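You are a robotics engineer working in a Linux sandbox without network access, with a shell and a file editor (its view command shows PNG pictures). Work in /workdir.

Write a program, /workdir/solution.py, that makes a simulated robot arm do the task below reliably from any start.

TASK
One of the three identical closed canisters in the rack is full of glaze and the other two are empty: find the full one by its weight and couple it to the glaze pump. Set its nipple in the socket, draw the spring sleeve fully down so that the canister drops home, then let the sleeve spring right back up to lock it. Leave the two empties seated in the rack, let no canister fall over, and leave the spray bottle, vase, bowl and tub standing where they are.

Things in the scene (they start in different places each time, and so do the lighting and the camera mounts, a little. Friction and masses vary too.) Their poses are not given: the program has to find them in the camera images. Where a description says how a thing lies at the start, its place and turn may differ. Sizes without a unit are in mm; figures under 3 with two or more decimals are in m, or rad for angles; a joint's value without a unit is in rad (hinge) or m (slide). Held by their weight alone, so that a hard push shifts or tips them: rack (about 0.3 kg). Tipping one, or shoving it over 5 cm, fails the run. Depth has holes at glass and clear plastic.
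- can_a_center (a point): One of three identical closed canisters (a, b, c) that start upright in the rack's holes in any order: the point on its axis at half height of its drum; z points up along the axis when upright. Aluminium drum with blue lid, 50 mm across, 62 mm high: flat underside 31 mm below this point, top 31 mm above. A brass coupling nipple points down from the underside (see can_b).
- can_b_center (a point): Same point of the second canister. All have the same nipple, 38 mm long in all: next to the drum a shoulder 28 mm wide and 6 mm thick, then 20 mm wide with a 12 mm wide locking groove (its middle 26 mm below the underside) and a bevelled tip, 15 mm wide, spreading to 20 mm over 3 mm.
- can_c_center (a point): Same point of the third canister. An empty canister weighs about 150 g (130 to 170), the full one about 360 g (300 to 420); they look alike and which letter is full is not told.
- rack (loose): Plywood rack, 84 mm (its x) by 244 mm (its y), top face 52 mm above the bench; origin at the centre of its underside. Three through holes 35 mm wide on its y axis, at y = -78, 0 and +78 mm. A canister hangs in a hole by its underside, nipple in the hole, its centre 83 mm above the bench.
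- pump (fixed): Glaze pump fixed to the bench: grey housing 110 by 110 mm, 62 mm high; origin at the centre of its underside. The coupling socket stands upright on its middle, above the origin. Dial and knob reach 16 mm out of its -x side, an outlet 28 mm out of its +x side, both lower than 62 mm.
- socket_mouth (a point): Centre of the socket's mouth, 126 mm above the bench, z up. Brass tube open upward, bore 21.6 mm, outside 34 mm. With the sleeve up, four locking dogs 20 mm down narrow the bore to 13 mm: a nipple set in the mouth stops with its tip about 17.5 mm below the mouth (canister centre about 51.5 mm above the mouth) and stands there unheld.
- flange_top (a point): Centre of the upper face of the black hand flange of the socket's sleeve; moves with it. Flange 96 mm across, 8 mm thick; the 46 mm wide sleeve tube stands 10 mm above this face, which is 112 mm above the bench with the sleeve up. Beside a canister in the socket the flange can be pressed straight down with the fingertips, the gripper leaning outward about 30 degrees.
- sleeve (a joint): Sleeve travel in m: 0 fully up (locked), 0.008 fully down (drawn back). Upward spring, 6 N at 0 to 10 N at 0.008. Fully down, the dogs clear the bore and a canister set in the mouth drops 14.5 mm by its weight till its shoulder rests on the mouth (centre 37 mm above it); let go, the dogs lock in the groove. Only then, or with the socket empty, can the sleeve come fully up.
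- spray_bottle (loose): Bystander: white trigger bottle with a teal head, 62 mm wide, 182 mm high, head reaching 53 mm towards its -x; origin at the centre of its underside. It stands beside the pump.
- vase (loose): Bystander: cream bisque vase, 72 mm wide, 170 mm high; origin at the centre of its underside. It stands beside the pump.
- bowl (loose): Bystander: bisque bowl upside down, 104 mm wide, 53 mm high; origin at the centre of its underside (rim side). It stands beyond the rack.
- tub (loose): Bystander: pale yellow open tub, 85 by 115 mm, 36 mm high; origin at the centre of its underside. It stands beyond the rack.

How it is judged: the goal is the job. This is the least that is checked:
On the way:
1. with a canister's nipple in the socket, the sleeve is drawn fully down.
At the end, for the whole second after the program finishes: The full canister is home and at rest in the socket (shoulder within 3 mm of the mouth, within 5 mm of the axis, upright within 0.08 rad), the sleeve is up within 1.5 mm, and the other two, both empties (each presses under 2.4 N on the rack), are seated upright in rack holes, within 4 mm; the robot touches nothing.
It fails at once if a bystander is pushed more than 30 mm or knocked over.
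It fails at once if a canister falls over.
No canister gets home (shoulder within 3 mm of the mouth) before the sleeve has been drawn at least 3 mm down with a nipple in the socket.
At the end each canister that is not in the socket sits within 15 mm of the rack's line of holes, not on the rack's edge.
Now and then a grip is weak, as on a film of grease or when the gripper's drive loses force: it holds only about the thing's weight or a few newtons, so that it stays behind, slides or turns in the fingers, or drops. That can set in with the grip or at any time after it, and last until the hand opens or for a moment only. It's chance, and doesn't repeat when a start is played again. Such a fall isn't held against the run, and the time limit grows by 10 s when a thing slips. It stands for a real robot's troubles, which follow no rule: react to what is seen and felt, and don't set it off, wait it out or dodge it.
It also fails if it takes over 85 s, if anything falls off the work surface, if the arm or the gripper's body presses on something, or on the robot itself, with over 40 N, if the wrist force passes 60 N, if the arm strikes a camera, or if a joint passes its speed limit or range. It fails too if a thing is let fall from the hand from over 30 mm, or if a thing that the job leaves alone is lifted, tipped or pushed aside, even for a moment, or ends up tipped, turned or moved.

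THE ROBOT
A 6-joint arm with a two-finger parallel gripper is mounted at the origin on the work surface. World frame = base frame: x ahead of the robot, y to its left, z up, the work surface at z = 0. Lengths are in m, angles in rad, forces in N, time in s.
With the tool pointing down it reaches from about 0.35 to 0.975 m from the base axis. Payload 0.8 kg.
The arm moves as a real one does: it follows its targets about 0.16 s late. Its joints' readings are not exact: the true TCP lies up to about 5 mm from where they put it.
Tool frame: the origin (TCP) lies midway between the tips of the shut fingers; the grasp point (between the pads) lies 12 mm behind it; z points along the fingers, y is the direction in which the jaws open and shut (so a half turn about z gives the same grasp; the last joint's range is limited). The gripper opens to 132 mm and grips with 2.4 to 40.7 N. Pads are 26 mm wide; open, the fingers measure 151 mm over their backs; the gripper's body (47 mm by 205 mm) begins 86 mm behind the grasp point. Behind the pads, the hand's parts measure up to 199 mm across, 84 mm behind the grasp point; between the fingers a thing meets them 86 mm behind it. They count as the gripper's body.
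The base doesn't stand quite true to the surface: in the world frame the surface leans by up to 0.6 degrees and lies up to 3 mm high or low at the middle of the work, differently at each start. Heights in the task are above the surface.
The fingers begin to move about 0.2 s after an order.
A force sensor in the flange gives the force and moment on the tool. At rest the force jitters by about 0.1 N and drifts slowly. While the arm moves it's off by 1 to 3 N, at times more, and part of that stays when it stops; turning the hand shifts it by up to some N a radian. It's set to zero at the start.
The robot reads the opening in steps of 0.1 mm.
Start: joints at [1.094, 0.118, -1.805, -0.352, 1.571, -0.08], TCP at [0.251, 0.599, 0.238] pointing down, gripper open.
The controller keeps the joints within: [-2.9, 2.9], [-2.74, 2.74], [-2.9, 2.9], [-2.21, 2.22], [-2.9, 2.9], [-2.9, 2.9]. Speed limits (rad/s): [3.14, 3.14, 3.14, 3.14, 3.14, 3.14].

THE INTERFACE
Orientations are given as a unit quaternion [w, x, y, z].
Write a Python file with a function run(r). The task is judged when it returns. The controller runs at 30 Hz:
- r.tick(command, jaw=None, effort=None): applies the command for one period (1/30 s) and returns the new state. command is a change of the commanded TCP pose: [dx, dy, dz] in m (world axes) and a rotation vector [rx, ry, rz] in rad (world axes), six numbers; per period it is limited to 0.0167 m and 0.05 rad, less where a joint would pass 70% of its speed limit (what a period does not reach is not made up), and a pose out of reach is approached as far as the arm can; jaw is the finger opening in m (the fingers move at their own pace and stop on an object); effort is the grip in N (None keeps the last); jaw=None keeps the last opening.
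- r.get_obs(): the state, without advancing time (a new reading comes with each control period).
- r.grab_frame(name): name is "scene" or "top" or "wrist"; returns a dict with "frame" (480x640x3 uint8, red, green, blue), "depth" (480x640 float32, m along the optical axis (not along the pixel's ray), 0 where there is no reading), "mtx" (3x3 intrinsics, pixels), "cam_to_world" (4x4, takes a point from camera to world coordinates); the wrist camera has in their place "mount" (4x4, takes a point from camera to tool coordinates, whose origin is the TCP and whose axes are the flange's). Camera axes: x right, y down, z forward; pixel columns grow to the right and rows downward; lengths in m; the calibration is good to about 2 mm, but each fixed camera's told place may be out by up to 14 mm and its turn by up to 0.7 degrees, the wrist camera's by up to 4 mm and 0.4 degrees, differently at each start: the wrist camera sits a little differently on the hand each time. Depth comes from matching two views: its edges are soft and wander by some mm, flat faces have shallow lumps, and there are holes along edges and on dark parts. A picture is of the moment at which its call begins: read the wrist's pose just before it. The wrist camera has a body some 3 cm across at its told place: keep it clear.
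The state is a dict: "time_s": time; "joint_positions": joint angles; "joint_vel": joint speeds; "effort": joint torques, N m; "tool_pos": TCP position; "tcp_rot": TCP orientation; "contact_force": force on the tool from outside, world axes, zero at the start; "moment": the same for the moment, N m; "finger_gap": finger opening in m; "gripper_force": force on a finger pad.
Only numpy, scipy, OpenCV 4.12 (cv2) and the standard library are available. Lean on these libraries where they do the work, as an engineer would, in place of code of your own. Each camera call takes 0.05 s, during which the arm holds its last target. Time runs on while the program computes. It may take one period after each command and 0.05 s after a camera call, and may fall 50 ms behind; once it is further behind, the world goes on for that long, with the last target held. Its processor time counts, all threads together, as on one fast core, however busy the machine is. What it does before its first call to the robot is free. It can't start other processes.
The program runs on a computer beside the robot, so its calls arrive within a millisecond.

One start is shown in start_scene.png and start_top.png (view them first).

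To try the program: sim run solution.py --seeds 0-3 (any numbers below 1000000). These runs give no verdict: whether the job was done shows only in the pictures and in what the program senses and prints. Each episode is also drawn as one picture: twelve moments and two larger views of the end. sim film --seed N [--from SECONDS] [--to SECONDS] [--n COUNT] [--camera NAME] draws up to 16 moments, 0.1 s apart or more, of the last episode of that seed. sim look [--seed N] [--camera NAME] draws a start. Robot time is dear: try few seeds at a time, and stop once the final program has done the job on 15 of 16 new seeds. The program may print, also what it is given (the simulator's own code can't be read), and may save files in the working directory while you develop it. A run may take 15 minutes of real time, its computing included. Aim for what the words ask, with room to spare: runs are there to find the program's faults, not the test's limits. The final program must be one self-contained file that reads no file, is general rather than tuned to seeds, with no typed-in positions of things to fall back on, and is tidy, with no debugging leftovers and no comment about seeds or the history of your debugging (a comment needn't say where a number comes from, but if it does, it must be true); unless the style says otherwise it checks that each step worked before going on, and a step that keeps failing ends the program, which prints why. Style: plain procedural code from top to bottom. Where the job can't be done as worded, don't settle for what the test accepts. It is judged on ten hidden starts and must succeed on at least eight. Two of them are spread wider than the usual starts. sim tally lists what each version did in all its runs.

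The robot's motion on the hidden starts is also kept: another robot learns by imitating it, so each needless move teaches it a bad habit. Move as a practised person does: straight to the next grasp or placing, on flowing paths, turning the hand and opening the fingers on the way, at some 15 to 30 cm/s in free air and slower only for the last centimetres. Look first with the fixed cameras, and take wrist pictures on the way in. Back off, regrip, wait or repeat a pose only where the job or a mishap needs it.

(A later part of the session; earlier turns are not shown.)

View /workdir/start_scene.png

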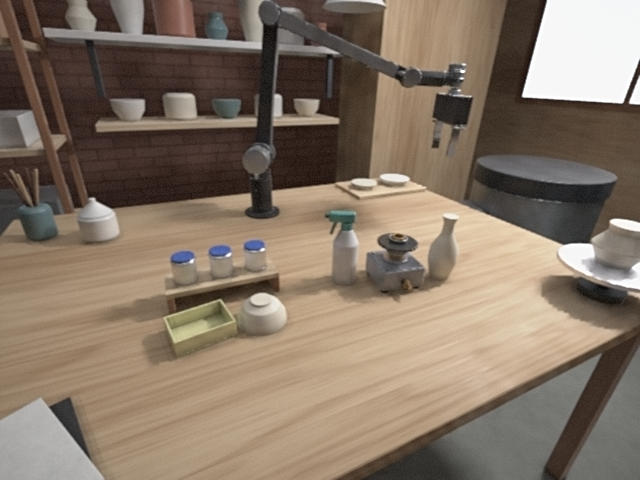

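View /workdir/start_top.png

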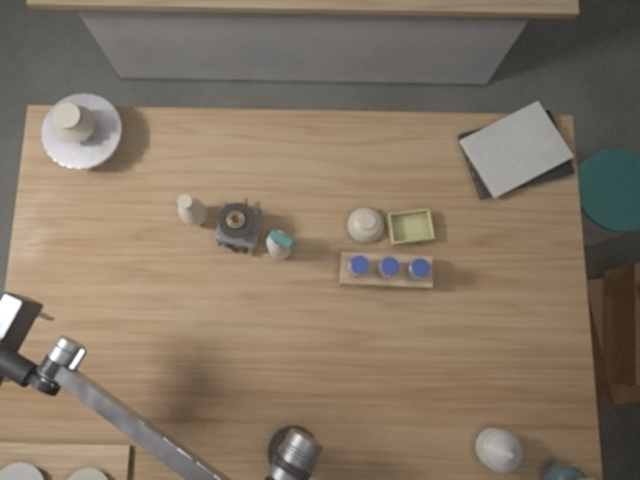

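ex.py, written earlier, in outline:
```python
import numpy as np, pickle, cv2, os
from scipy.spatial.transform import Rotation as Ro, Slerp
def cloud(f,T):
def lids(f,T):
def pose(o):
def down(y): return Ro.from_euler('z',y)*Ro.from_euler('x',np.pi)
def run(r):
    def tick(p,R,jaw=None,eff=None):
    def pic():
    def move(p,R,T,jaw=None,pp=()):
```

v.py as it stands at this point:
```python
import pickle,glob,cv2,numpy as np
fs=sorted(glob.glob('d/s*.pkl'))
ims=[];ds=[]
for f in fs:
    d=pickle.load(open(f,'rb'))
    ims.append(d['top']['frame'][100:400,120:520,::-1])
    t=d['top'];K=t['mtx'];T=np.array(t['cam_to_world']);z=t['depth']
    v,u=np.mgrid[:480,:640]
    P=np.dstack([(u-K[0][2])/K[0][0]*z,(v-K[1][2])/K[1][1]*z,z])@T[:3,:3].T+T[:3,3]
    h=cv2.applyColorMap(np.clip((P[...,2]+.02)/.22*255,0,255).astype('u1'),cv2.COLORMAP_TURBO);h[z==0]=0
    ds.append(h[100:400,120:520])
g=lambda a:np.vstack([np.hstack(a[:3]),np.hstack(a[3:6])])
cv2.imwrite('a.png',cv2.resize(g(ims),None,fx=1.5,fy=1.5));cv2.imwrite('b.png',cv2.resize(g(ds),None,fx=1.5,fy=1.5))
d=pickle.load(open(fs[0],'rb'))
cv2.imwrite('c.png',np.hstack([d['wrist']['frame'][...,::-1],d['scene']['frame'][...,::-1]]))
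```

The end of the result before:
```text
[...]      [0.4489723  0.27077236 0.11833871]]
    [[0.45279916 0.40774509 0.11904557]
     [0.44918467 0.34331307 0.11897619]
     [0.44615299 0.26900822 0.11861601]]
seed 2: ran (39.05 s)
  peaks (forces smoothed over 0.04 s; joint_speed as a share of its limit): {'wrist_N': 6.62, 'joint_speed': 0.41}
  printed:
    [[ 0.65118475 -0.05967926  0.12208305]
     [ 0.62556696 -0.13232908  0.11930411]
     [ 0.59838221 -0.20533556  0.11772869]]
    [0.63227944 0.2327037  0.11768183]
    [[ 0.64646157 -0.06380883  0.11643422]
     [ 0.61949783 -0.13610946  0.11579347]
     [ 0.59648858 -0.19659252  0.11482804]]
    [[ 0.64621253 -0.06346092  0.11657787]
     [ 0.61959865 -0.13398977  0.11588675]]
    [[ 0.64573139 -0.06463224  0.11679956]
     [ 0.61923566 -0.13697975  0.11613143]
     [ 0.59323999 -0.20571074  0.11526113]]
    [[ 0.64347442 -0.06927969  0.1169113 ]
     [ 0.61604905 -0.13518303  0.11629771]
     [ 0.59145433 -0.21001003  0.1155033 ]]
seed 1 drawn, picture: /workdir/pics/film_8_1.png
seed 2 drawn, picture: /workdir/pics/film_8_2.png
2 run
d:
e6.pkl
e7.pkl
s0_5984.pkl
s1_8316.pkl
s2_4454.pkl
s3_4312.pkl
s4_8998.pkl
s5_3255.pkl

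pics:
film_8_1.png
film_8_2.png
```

```bash
cd /workdir; python3 -c "import matplotlib; print(matplotlib.__version__)"; cat > pl.py <<'E'
import pickle,sys,numpy as np,cv2
from scipy.spatial.transform import Rotation as Ro
def plot(panels,t,tags,fn,W=1800,H=230):
    out=[]
    for name,Y in panels:
        Y=np.array(Y).reshape(len(t),-1);im=np.full((H,W,3),255,'u1');lo,hi=Y.min(),Y.max()+1e-9
        X=(50+(t-t[0])/(t[-1]-t[0])*(W-60)).astype(int);fy=lambda y:(H-10-(y-lo)/(hi-lo)*(H-30))
        st=10**np.floor(np.log10((hi-lo)/2));st*=2 if (hi-lo)/st>10 else 1
        for g in np.arange(np.ceil(lo/st),hi/st)*st:
            cv2.line(im,(50,int(fy(g))),(W,int(fy(g))),(225,)*3);cv2.putText(im,'%.3g'%g,(2,int(fy(g))+4),0,.4,(0,0,0))
        for i in range(1,len(t)):
            if tags[i]!=tags[i-1]: cv2.line(im,(X[i],0),(X[i],H),(190,)*3);cv2.putText(im,tags[i][:7],(X[i],10),0,.35,(0,0,0));cv2.putText(im,'%.1f'%t[i],(X[i],H-1),0,.3,(0,0,0))
        for j in range(Y.shape[1]): cv2.polylines(im,[np.c_[X,fy(Y[:,j])].astype('i4')],False,[(0,0,220),(0,160,0),(220,0,0),(0,160,200),(160,0,160),(0,0,0)][j],1,cv2.LINE_AA)
        cv2.putText(im,name,(55,28),0,.5,(0,0,0));out.append(im)
    cv2.imwrite(fn,np.vstack(out))
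if __name__=='__main__':
    log,pics=pickle.load(open(sys.argv[1],'rb'))[:2]
    if len(sys.argv)>2: log=[l for l in log if float(sys.argv[2])<=l['time_s']<=float(sys.argv[3])]
    A=lambda k:np.array([l[k] for l in log]);t=A('time_s')
    c=A('cmd');i=np.maximum(np.arange(len(t))-4,0)
    er=(Ro.from_quat(A('tcp_rot'),scalar_first=True)*Ro.from_quat(A('cq')[i]).inv()).as_rotvec()
    plot([('z',A('tool_pos')[:,2]),('err mm',np.clip((A('tool_pos')-c[i])*1e3,-15,15)),('rot err deg',np.degrees(er).clip(-3,3)),('F',A('contact_force')),('M',A('moment')),('gap,gf',np.c_[A('finger_gap')*1e3,A('gripper_force')])],t,A('tag'),'a.png')
E
python3 pl.py d/e7.pkl; cp a.png b.png; python3 pl.py d/e6.pkl
python3 -c "
import pickle,cv2,numpy as np
l,p=pickle.load(open('d/e6.pkl','rb'));print(len(p))
g=[p[i]['frame'][...,::-1] for i in (1,4,5,6,7,8,-4,-2,-1)]
cv2.imwrite('c.png',np.vstack([np.hstack(g[i:i+3]) for i in (0,3,6)]))"
```

View /workdir/a.png

View /workdir/b.png

View /workdir/c.png

```text
22
Traceback (most recent call last):
  File "<string>", line 1, in <module>
    import matplotlib; print(matplotlib.__version__)
    ^^^^^^^^^^^^^^^^^
ModuleNotFoundError: No module named 'matplotlib'
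```

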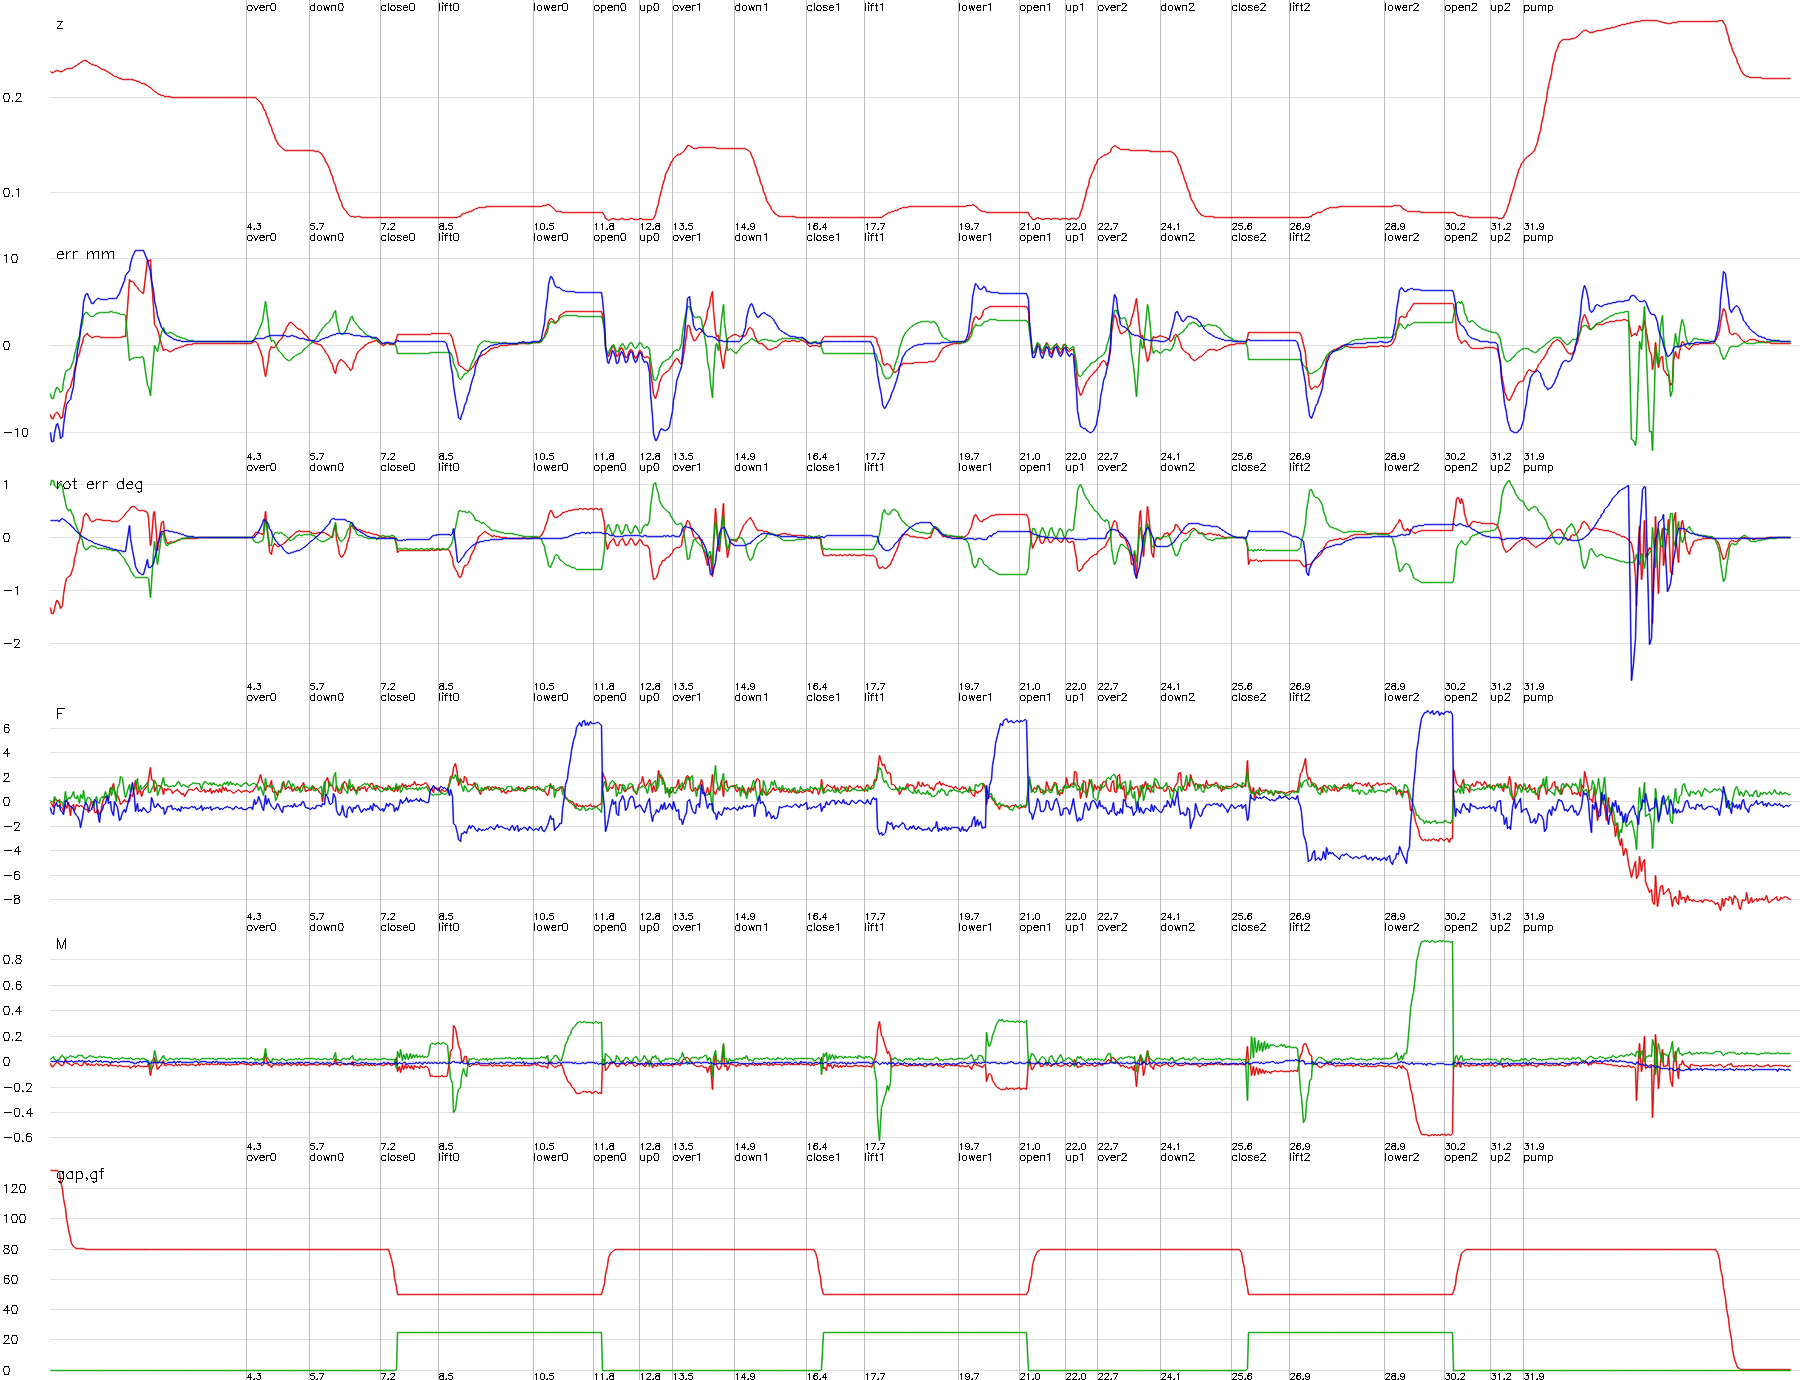

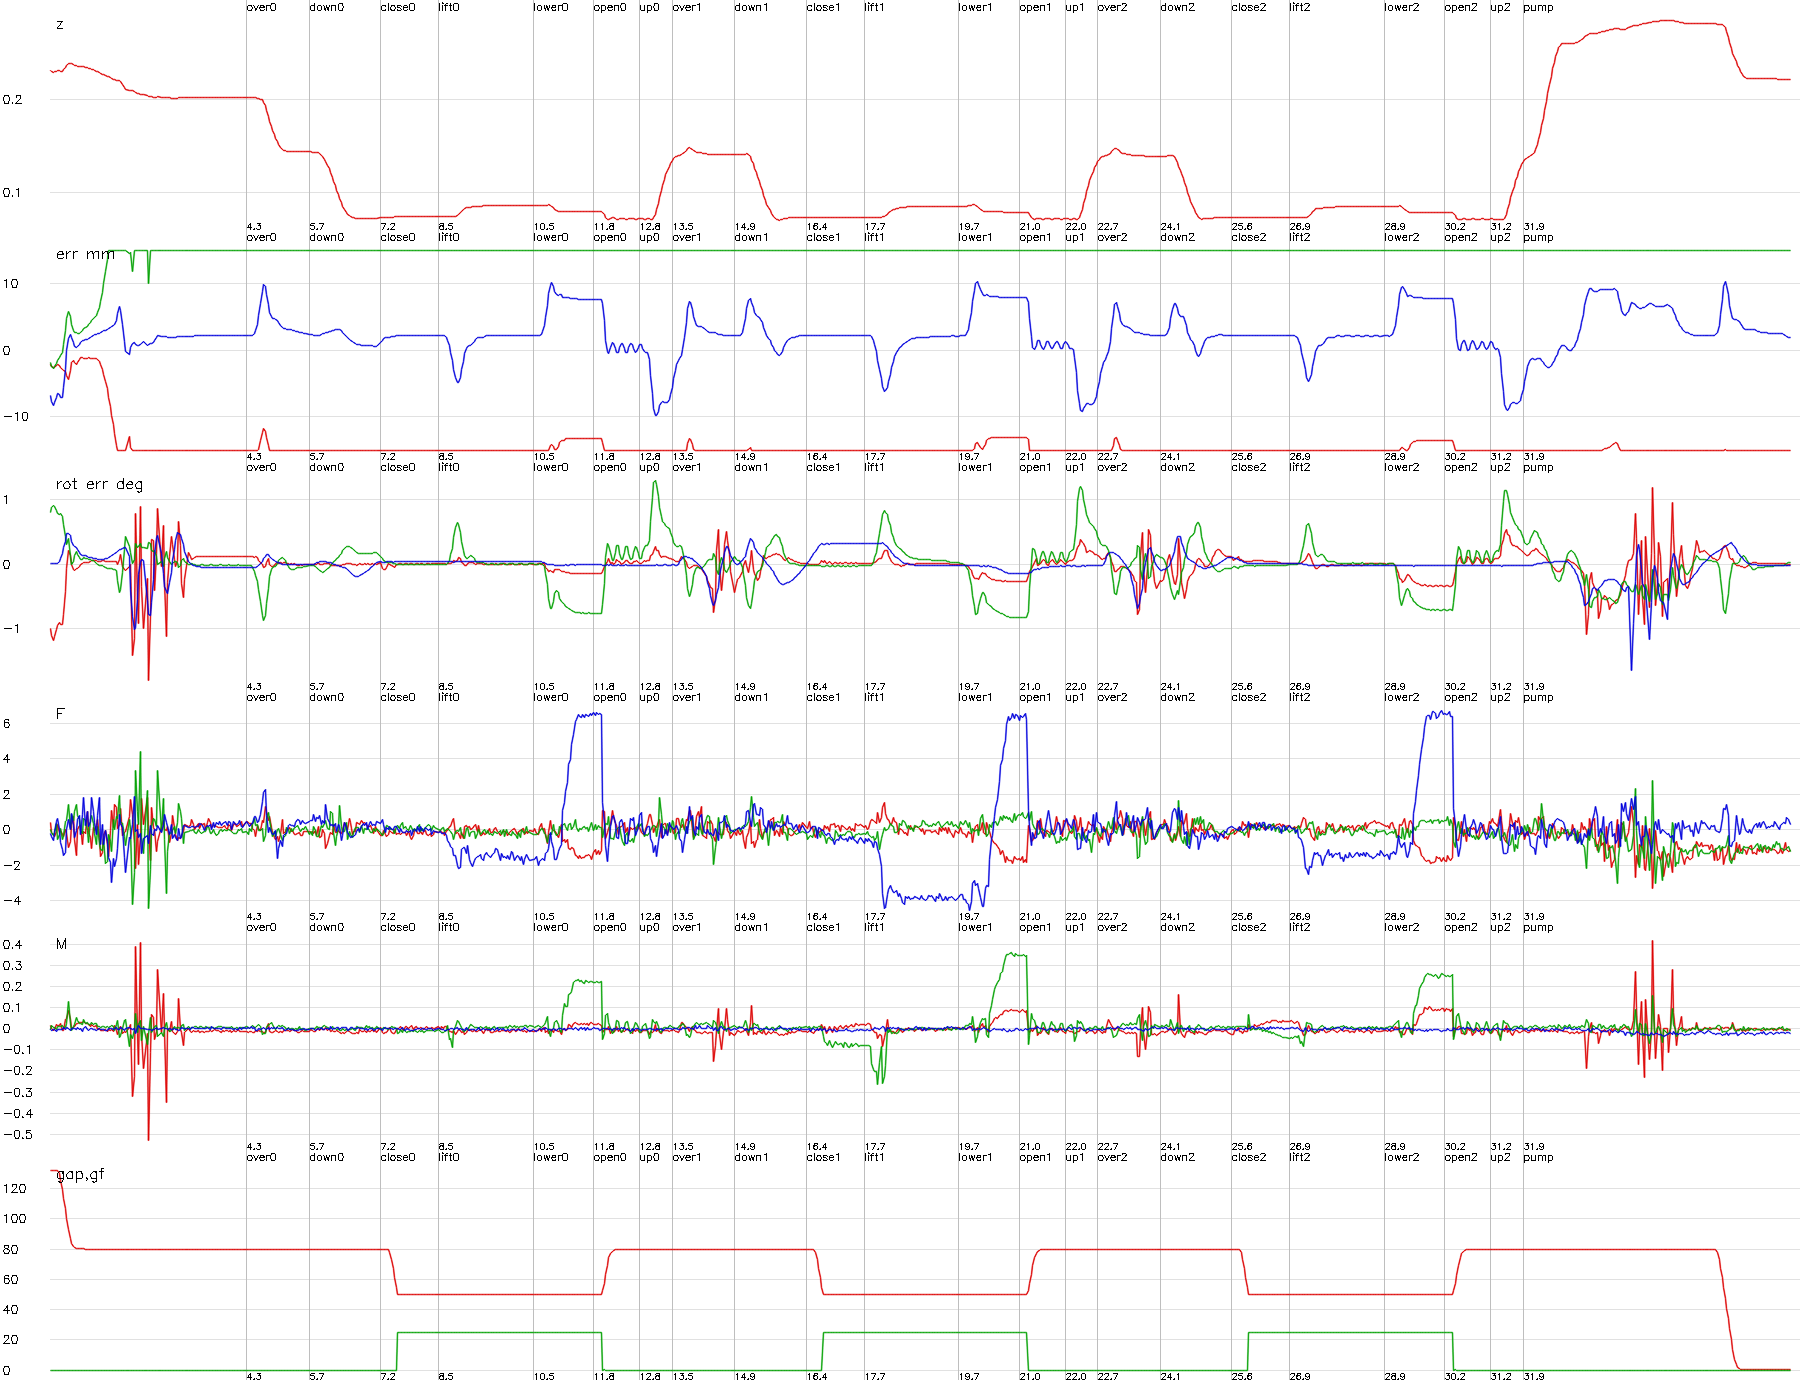

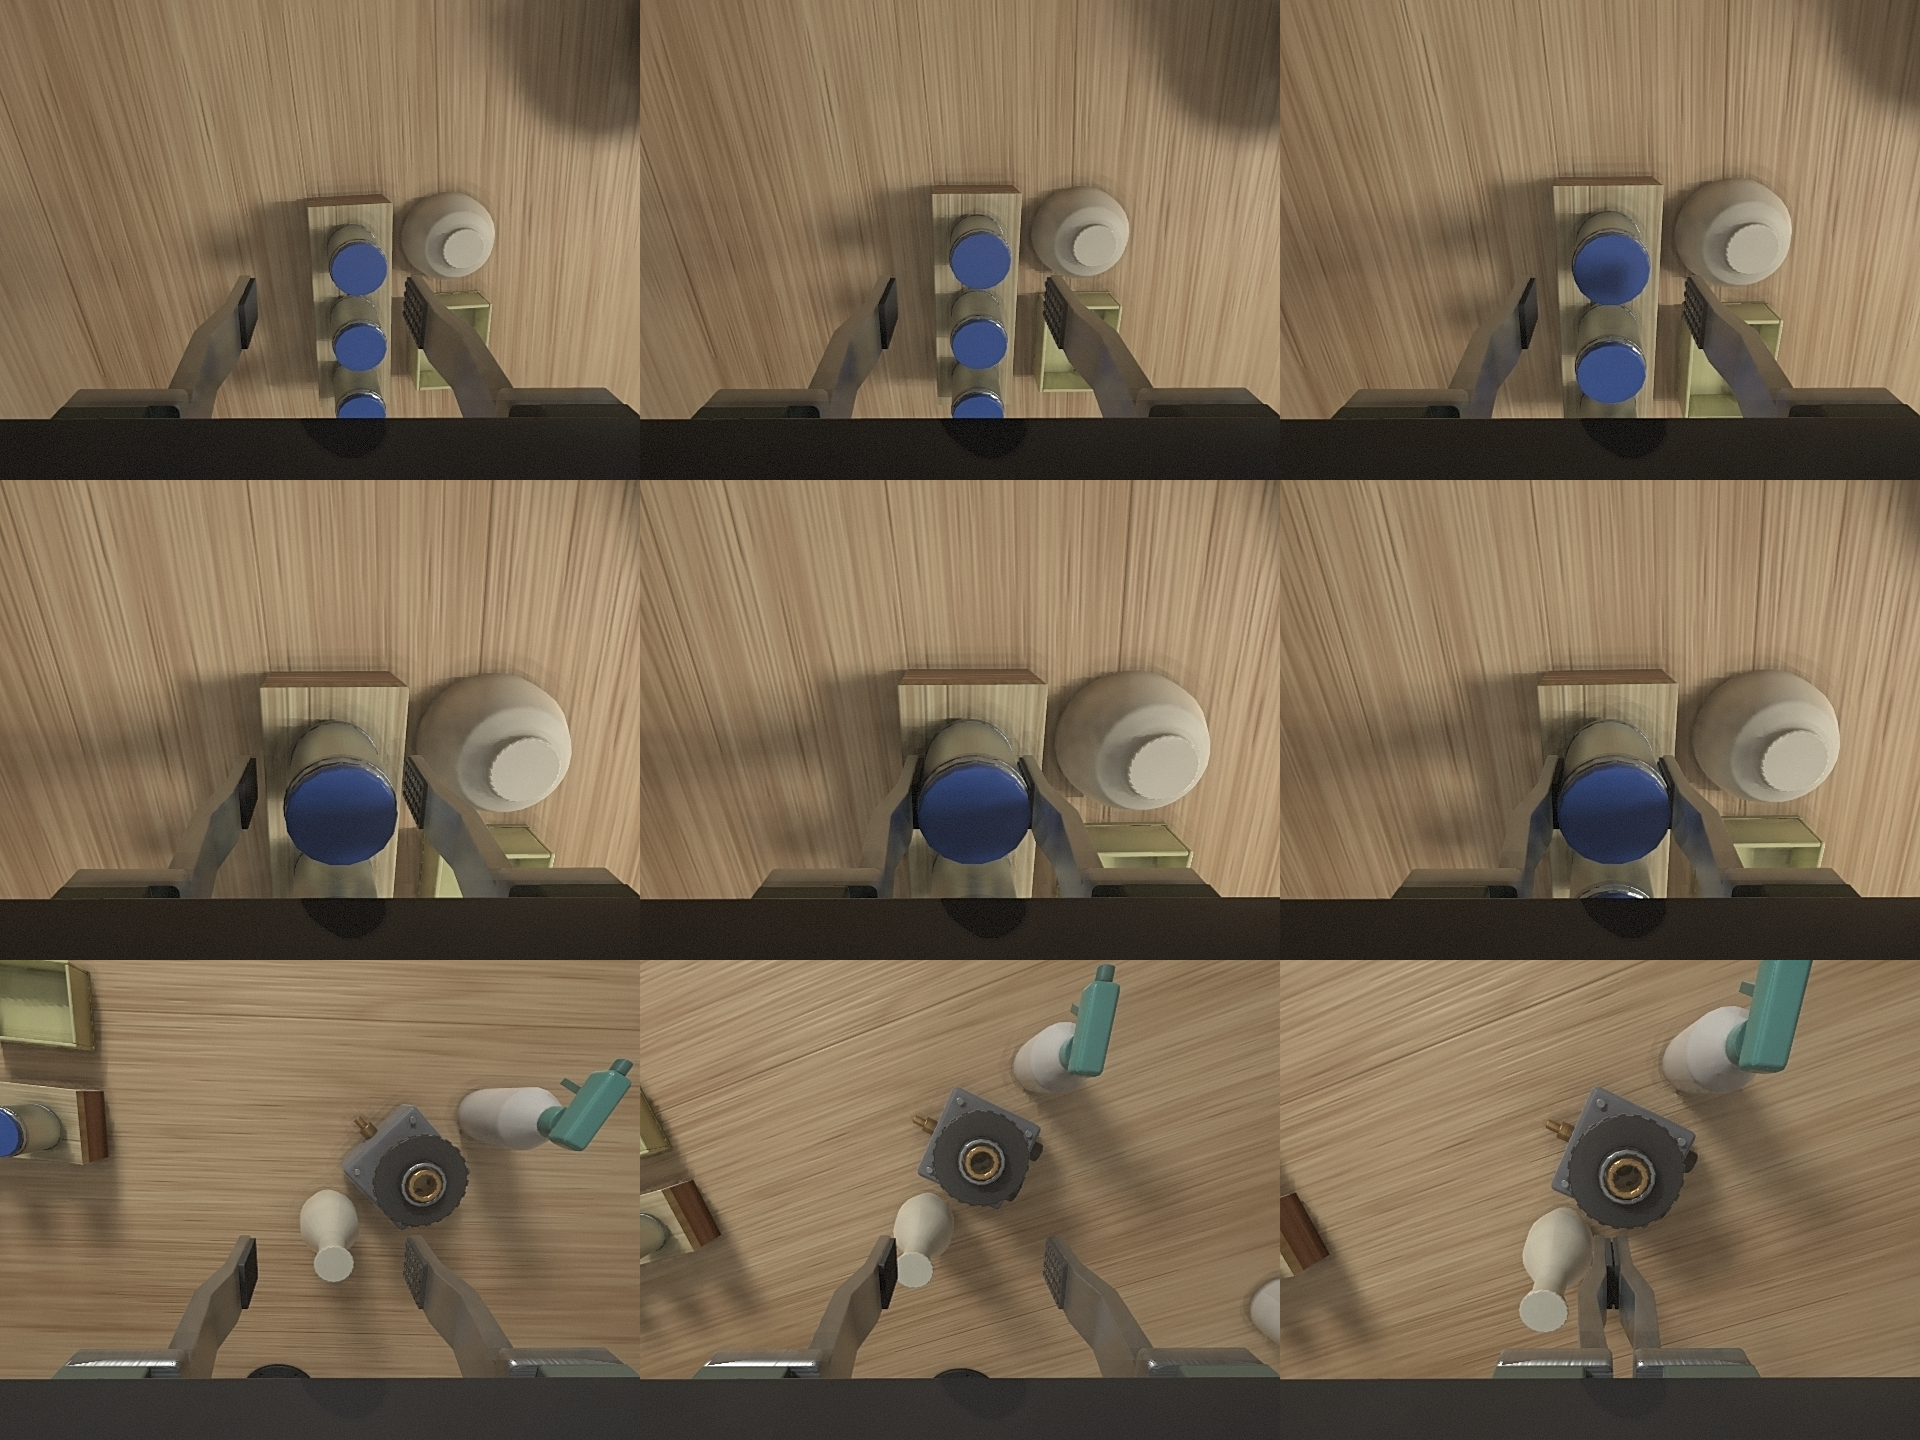

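```bash
cd /workdir; cat > kin.py <<'E'
import pickle,numpy as np,itertools
from scipy.spatial.transform import Rotation as Ro
from scipy.optimize import least_squares
L=pickle.load(open('d/e6.pkl','rb'))[0]+pickle.load(open('d/e7.pkl','rb'))[0]
L=L[::25]
Q=np.array([l['joint_positions'] for l in L]);P=np.array([l['tool_pos'] for l in L]);R=Ro.from_quat([l['tcp_rot'] for l in L],scalar_first=True)
print(Q[[0,5,12,-1,46]].round(3),P[[0,5,12,-1,46]].round(3))
# pitch combos
for s in itertools.product([1,-1],repeat=3):
    print(s,np.std(Q[:,1:4]@s).round(4),np.mean(Q[:,1:4]@s).round(4))
print(Q.min(0),Q.max(0))
E
python3 kin.py
```

View /workdir/pics/film_8_1.png

```text
[[ 1.1    0.118 -1.818 -0.337  1.575 -0.08 ]
 [ 0.692  0.118 -1.894 -0.443  1.571 -0.805]
 [ 0.665  0.262 -2.013 -0.705  1.571 -0.832]
 [ 0.326  0.173 -1.778 -0.381  1.571 -0.026]
 [ 0.105 -0.081 -2.074 -0.419  1.546 -1.093]] [[0.243 0.593 0.228]
 [0.454 0.443 0.2  ]
 [0.461 0.427 0.086]
 [0.615 0.262 0.223]
 [0.543 0.104 0.21 ]]
(1, 1, 1) 0.2835 -2.4985
(1, 1, -1) 0.3724 -1.2966
(1, -1, 1) 0.008 1.5709
(1, -1, -1) 0.3591 2.7728
(-1, 1, 1) 0.3591 -2.7728
(-1, 1, -1) 0.008 -1.5709
(-1, -1, 1) 0.3724 1.2966
(-1, -1, -1) 0.2835 2.4985
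[-0.4541205  -0.5296262  -2.34030925 -0.78415663  1.54625816 -1.64383812] [ 1.09954251  0.32516122 -1.69379208 -0.13744495  1.57697668 -0.02579789]
```

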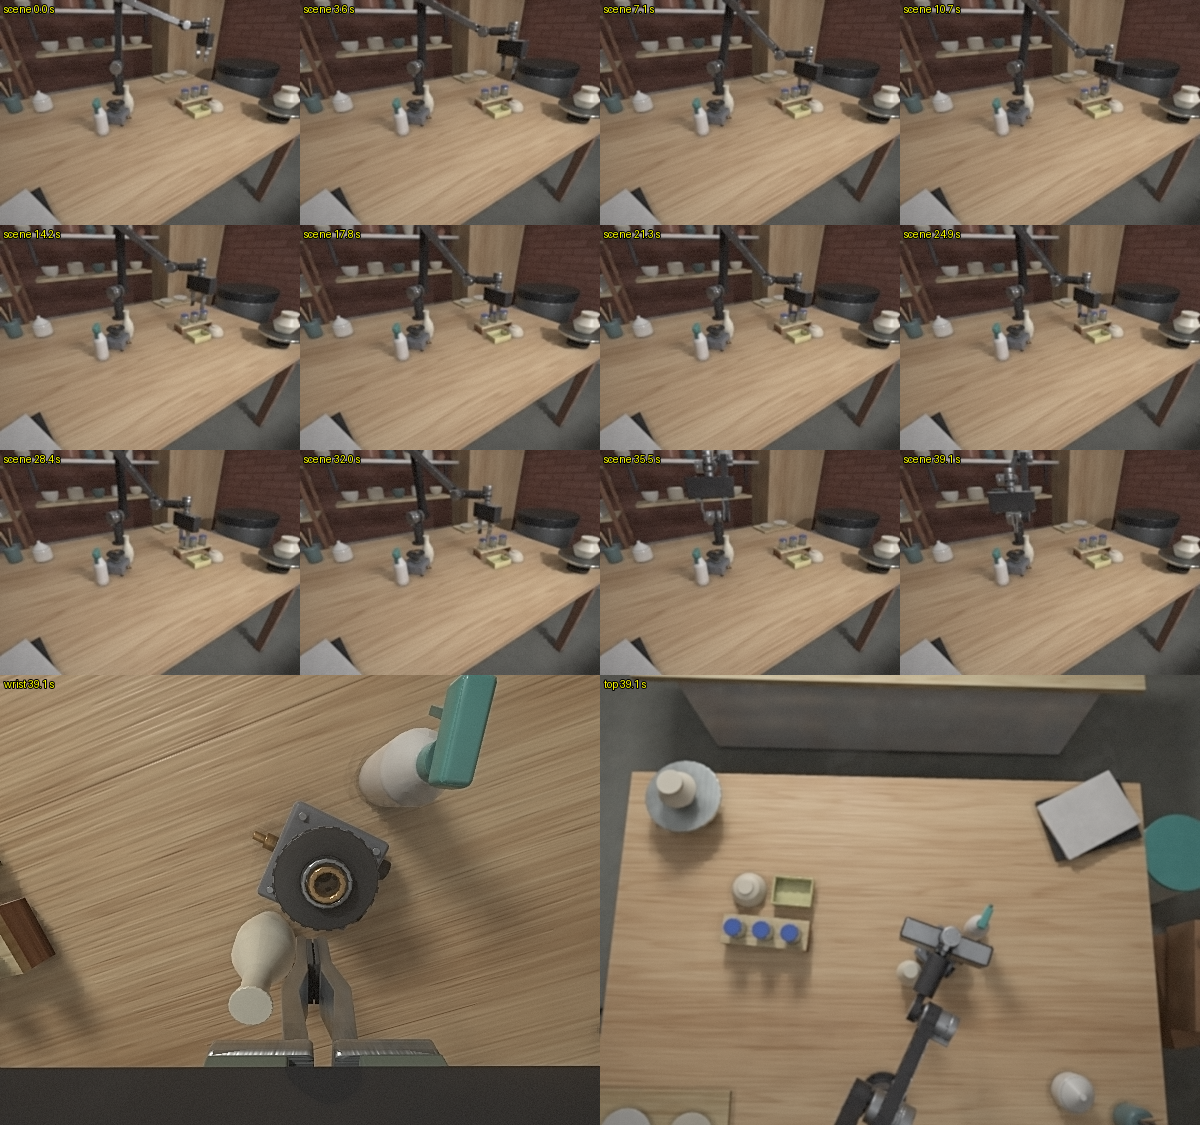

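```bash
cd /workdir; cat > kin.py <<'E'
import pickle,numpy as np,itertools
from scipy.spatial.transform import Rotation as Ro
from scipy.optimize import least_squares
def fk(q,x,sg=1):
    q=np.atleast_2d(q);E=lambda a,v:Ro.from_rotvec(np.outer(v,a))
    R1=E([0,0,1],q[:,0]);R2=R1*E([0,1,0],q[:,1]);R3=R2*E([0,1,0],-q[:,2]);R4=R3*E([0,1,0],q[:,3])
    R5=R4*E([0,0,1],sg*(q[:,4]-np.pi/2))*Ro.from_euler('y',np.pi/2)*Ro.from_euler('z',np.pi);R6=R5*E([0,0,1],q[:,5])
    return R1.apply([0,x[5],x[0]])+R2.apply([0,0,x[1]])+R3.apply([0,0,x[2]])+R4.apply([0,0,x[3]])+R6.apply([0,0,x[4]]),R6
if __name__=='__main__':
    L=pickle.load(open('d/e6.pkl','rb'))[0]+pickle.load(open('d/e7.pkl','rb'))[0]
    Q=np.array([l['joint_positions'] for l in L]);P=np.array([l['tool_pos'] for l in L]);R=Ro.from_quat([l['tcp_rot'] for l in L],scalar_first=True)
    for sg in(1,-1):
        s=least_squares(lambda x:(fk(Q,x,sg)[0]-P).ravel(),[.2,.5,.5,.1,.3,0]);print(s.x,np.std(s.fun),(fk(Q,s.x,sg)[1]*R.inv()).magnitude().max())
        if sg==1 or np.std(s.fun)<best: best=np.std(s.fun);X=s.x;SG=sg
    import pl
    log=pickle.load(open('d/e6.pkl','rb'))[0];log=[l for l in log if 4<l['time_s']<17]
    A=lambda k:np.array([l[k] for l in log]);qc=[]
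    for l in log:
        def f(q):
            p,r=fk(q,X,SG);return np.r_[p[0]-l['cmd'],(r*Ro.from_quat(l['cq']).inv()).as_rotvec()[0]]
        qc.append(least_squares(f,l['joint_positions']).x)
    qc=np.array(qc);q=A('joint_positions');m=qc[0]
    pl.plot([('q%d'%(j+1),np.c_[qc[:,j]-m[j],q[:,j]-m[j]]*1e3) for j in (1,2,3)]+[('e',(q-qc[np.maximum(np.arange(len(q))-4,0)])*1e3),('tau',A('effort')[:,1:3]-A('effort')[0,1:3]),('tau4',A('effort')[:,[0,3]])],A('time_s'),A('tag'),'a.png')
E
python3 kin.py
```

View /workdir/a.png

```text
[0.20725 0.42546 0.46417 0.16211 0.23134 0.05181] 1.0829589952959548e-16 8.314891917537425e-16
[0.10996571 0.42513586 0.46417556 0.16219185 0.13373423 0.05166391] 0.00085057677578415 0.06346353758806843
```

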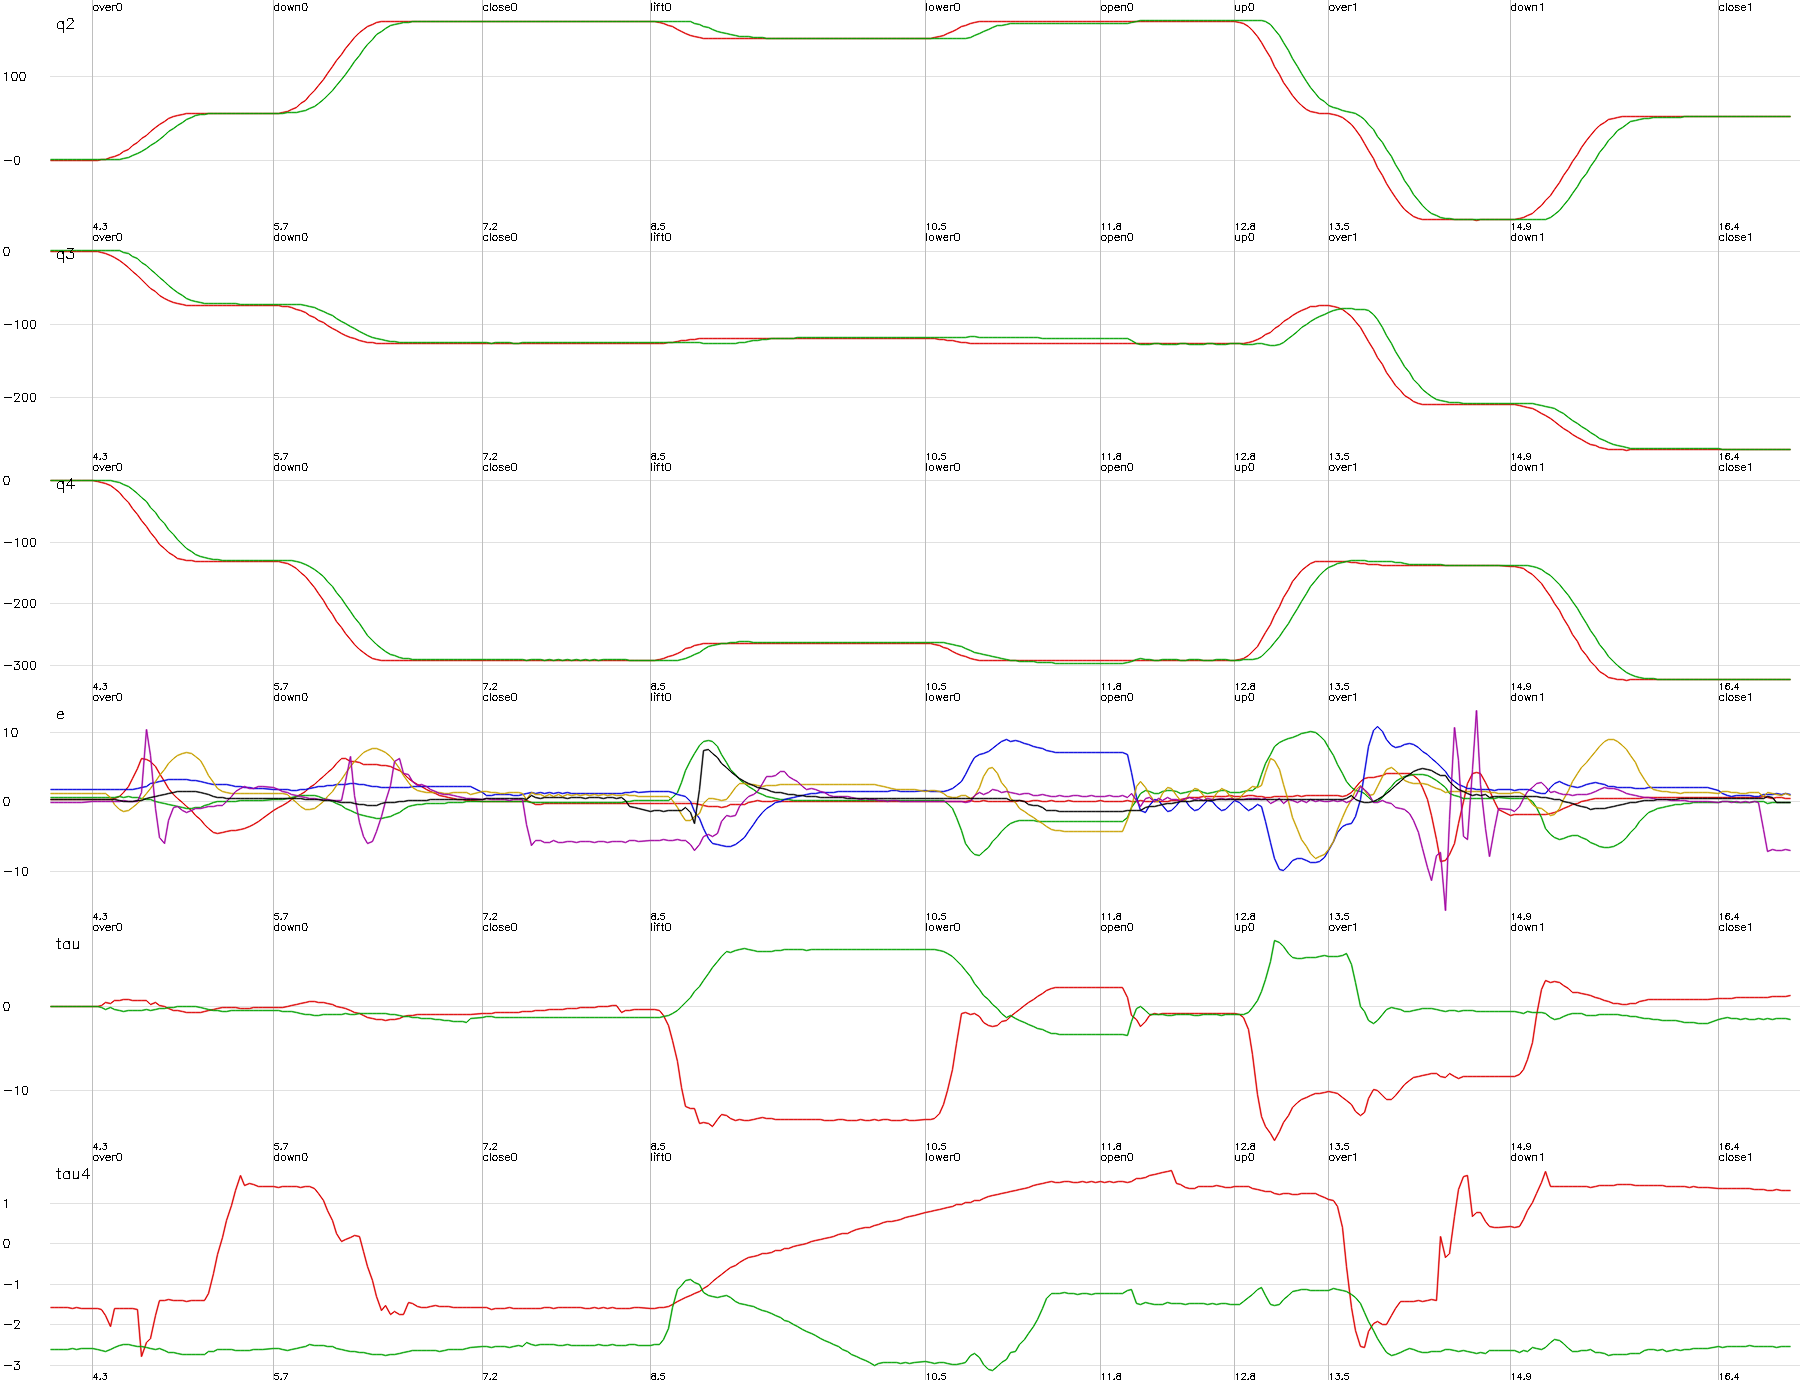

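```bash
cd /workdir; cat > v.py <<'E'
import pickle,cv2,numpy as np
from ex import *
rows=[]
for fn in ('d/e6.pkl','d/e7.pkl'):
    l,p=pickle.load(open(fn,'rb'))
    print(np.unique(np.diff([x['time_s'] for x in l]).round(3),return_counts=True))
    for f in p[:6]:
        T=pose(f['obs'])@np.array(f['mount']);print(f['obs']['time_s'],f['obs']['tool_pos'].round(3),lids(f,T).round(4).tolist())
    a=[];b=[]
    for f in (p[-4],p[-2],p[-1],p[5],p[7]):
        T=pose(f['obs'])@np.array(f['mount']);P=cloud(f,T)
        m=(abs(P[...,2]-.115)<.008)&(f['depth']>0)
        m&=(f['frame'].max(2)<100) if f['tag']=='pump' else (f['frame'][...,2]>f['frame'][...,0]*1.5)
        n,lab,s,c=cv2.connectedComponentsWithStats(m.astype('u1'));i=1+np.argmax(s[1:,4]);u,v=c[i].astype(int)
        z=np.median(P[lab==i][:,2]);print(z,np.std(P[lab==i][:,2]))
        h=cv2.applyColorMap(np.clip((P[...,2]-z+.02)/.04*255,0,255).astype('u1'),cv2.COLORMAP_TURBO);h[f['depth']==0]=0
        cr=lambda im:cv2.resize(cv2.getRectSubPix(np.ascontiguousarray(im),(150,150),(int(u),int(v))),(375,375),interpolation=cv2.INTER_CUBIC)
        a.append(cr(f['frame'][...,::-1]));b.append(cr(h))
    rows+=[np.hstack(a),np.hstack(b)]
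cv2.imwrite('a.png',np.vstack(rows))
E
python3 v.py
```

View /workdir/a.png

```text
(array([0.033, 0.083]), array([1076,   21]))
1.7167 [0.395 0.492 0.219] [[0.4542, 0.4322, 0.1187], [0.4514, 0.3487, 0.118], [0.4528, 0.2928, 0.117]]
2.1 [0.438 0.458 0.215] [[0.4606, 0.4265, 0.1186], [0.455, 0.3499, 0.1183], [0.4506, 0.2809, 0.1178]]
2.4167 [0.45  0.446 0.204] [[0.4608, 0.4264, 0.1187], [0.4554, 0.3496, 0.1183], [0.4508, 0.2798, 0.1181]]
3.0 [0.453 0.443 0.2  ] [[0.4609, 0.4263, 0.1187], [0.4555, 0.3496, 0.1184], [0.4508, 0.2813, 0.1183]]
4.25 [0.453 0.443 0.2  ] [[0.461, 0.4262, 0.1187], [0.4555, 0.3497, 0.1184], [0.451, 0.2812, 0.1181]]
5.6 [0.462 0.426 0.144] [[0.4613, 0.4266, 0.1187], [0.4557, 0.3498, 0.1184]]
0.11675578413876592 0.0018723835753600474
0.11723478056194386 0.0017792040477274894
0.11721091774145714 0.0016881342645228934
0.11863394954833655 0.0011776613889524533
0.11858425599019758 0.0007704051315504664
(array([0.033, 0.083]), array([1076,   21]))
1.7167 [0.508 0.169 0.211] [[0.6488, -0.0388, 0.1206]]
2.1 [0.583 0.042 0.205] [[0.6626, -0.0533, 0.1183], [0.619, -0.1362, 0.116]]
2.4167 [ 0.62  -0.004  0.203] [[0.6462, -0.0644, 0.1165], [0.6195, -0.1367, 0.1157]]
3.0 [ 0.633 -0.028  0.202] [[0.6464, -0.0636, 0.1165], [0.6195, -0.1359, 0.1158], [0.5965, -0.196, 0.1149]]
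4.25 [ 0.634 -0.03   0.202] [[0.6465, -0.0638, 0.1164], [0.6195, -0.1361, 0.1158], [0.5965, -0.1966, 0.1148]]
5.6 [ 0.629 -0.034  0.144] [[0.6462, -0.0635, 0.1166], [0.6196, -0.134, 0.1159]]
0.11689024643115498 0.0017661108722277067
0.1166677122171394 0.0018001581606279574
0.11675768301717976 0.0016661104552930354
0.11656854913649925 0.0011387853069172722
0.11645683943193444 0.0010706745032387536
```

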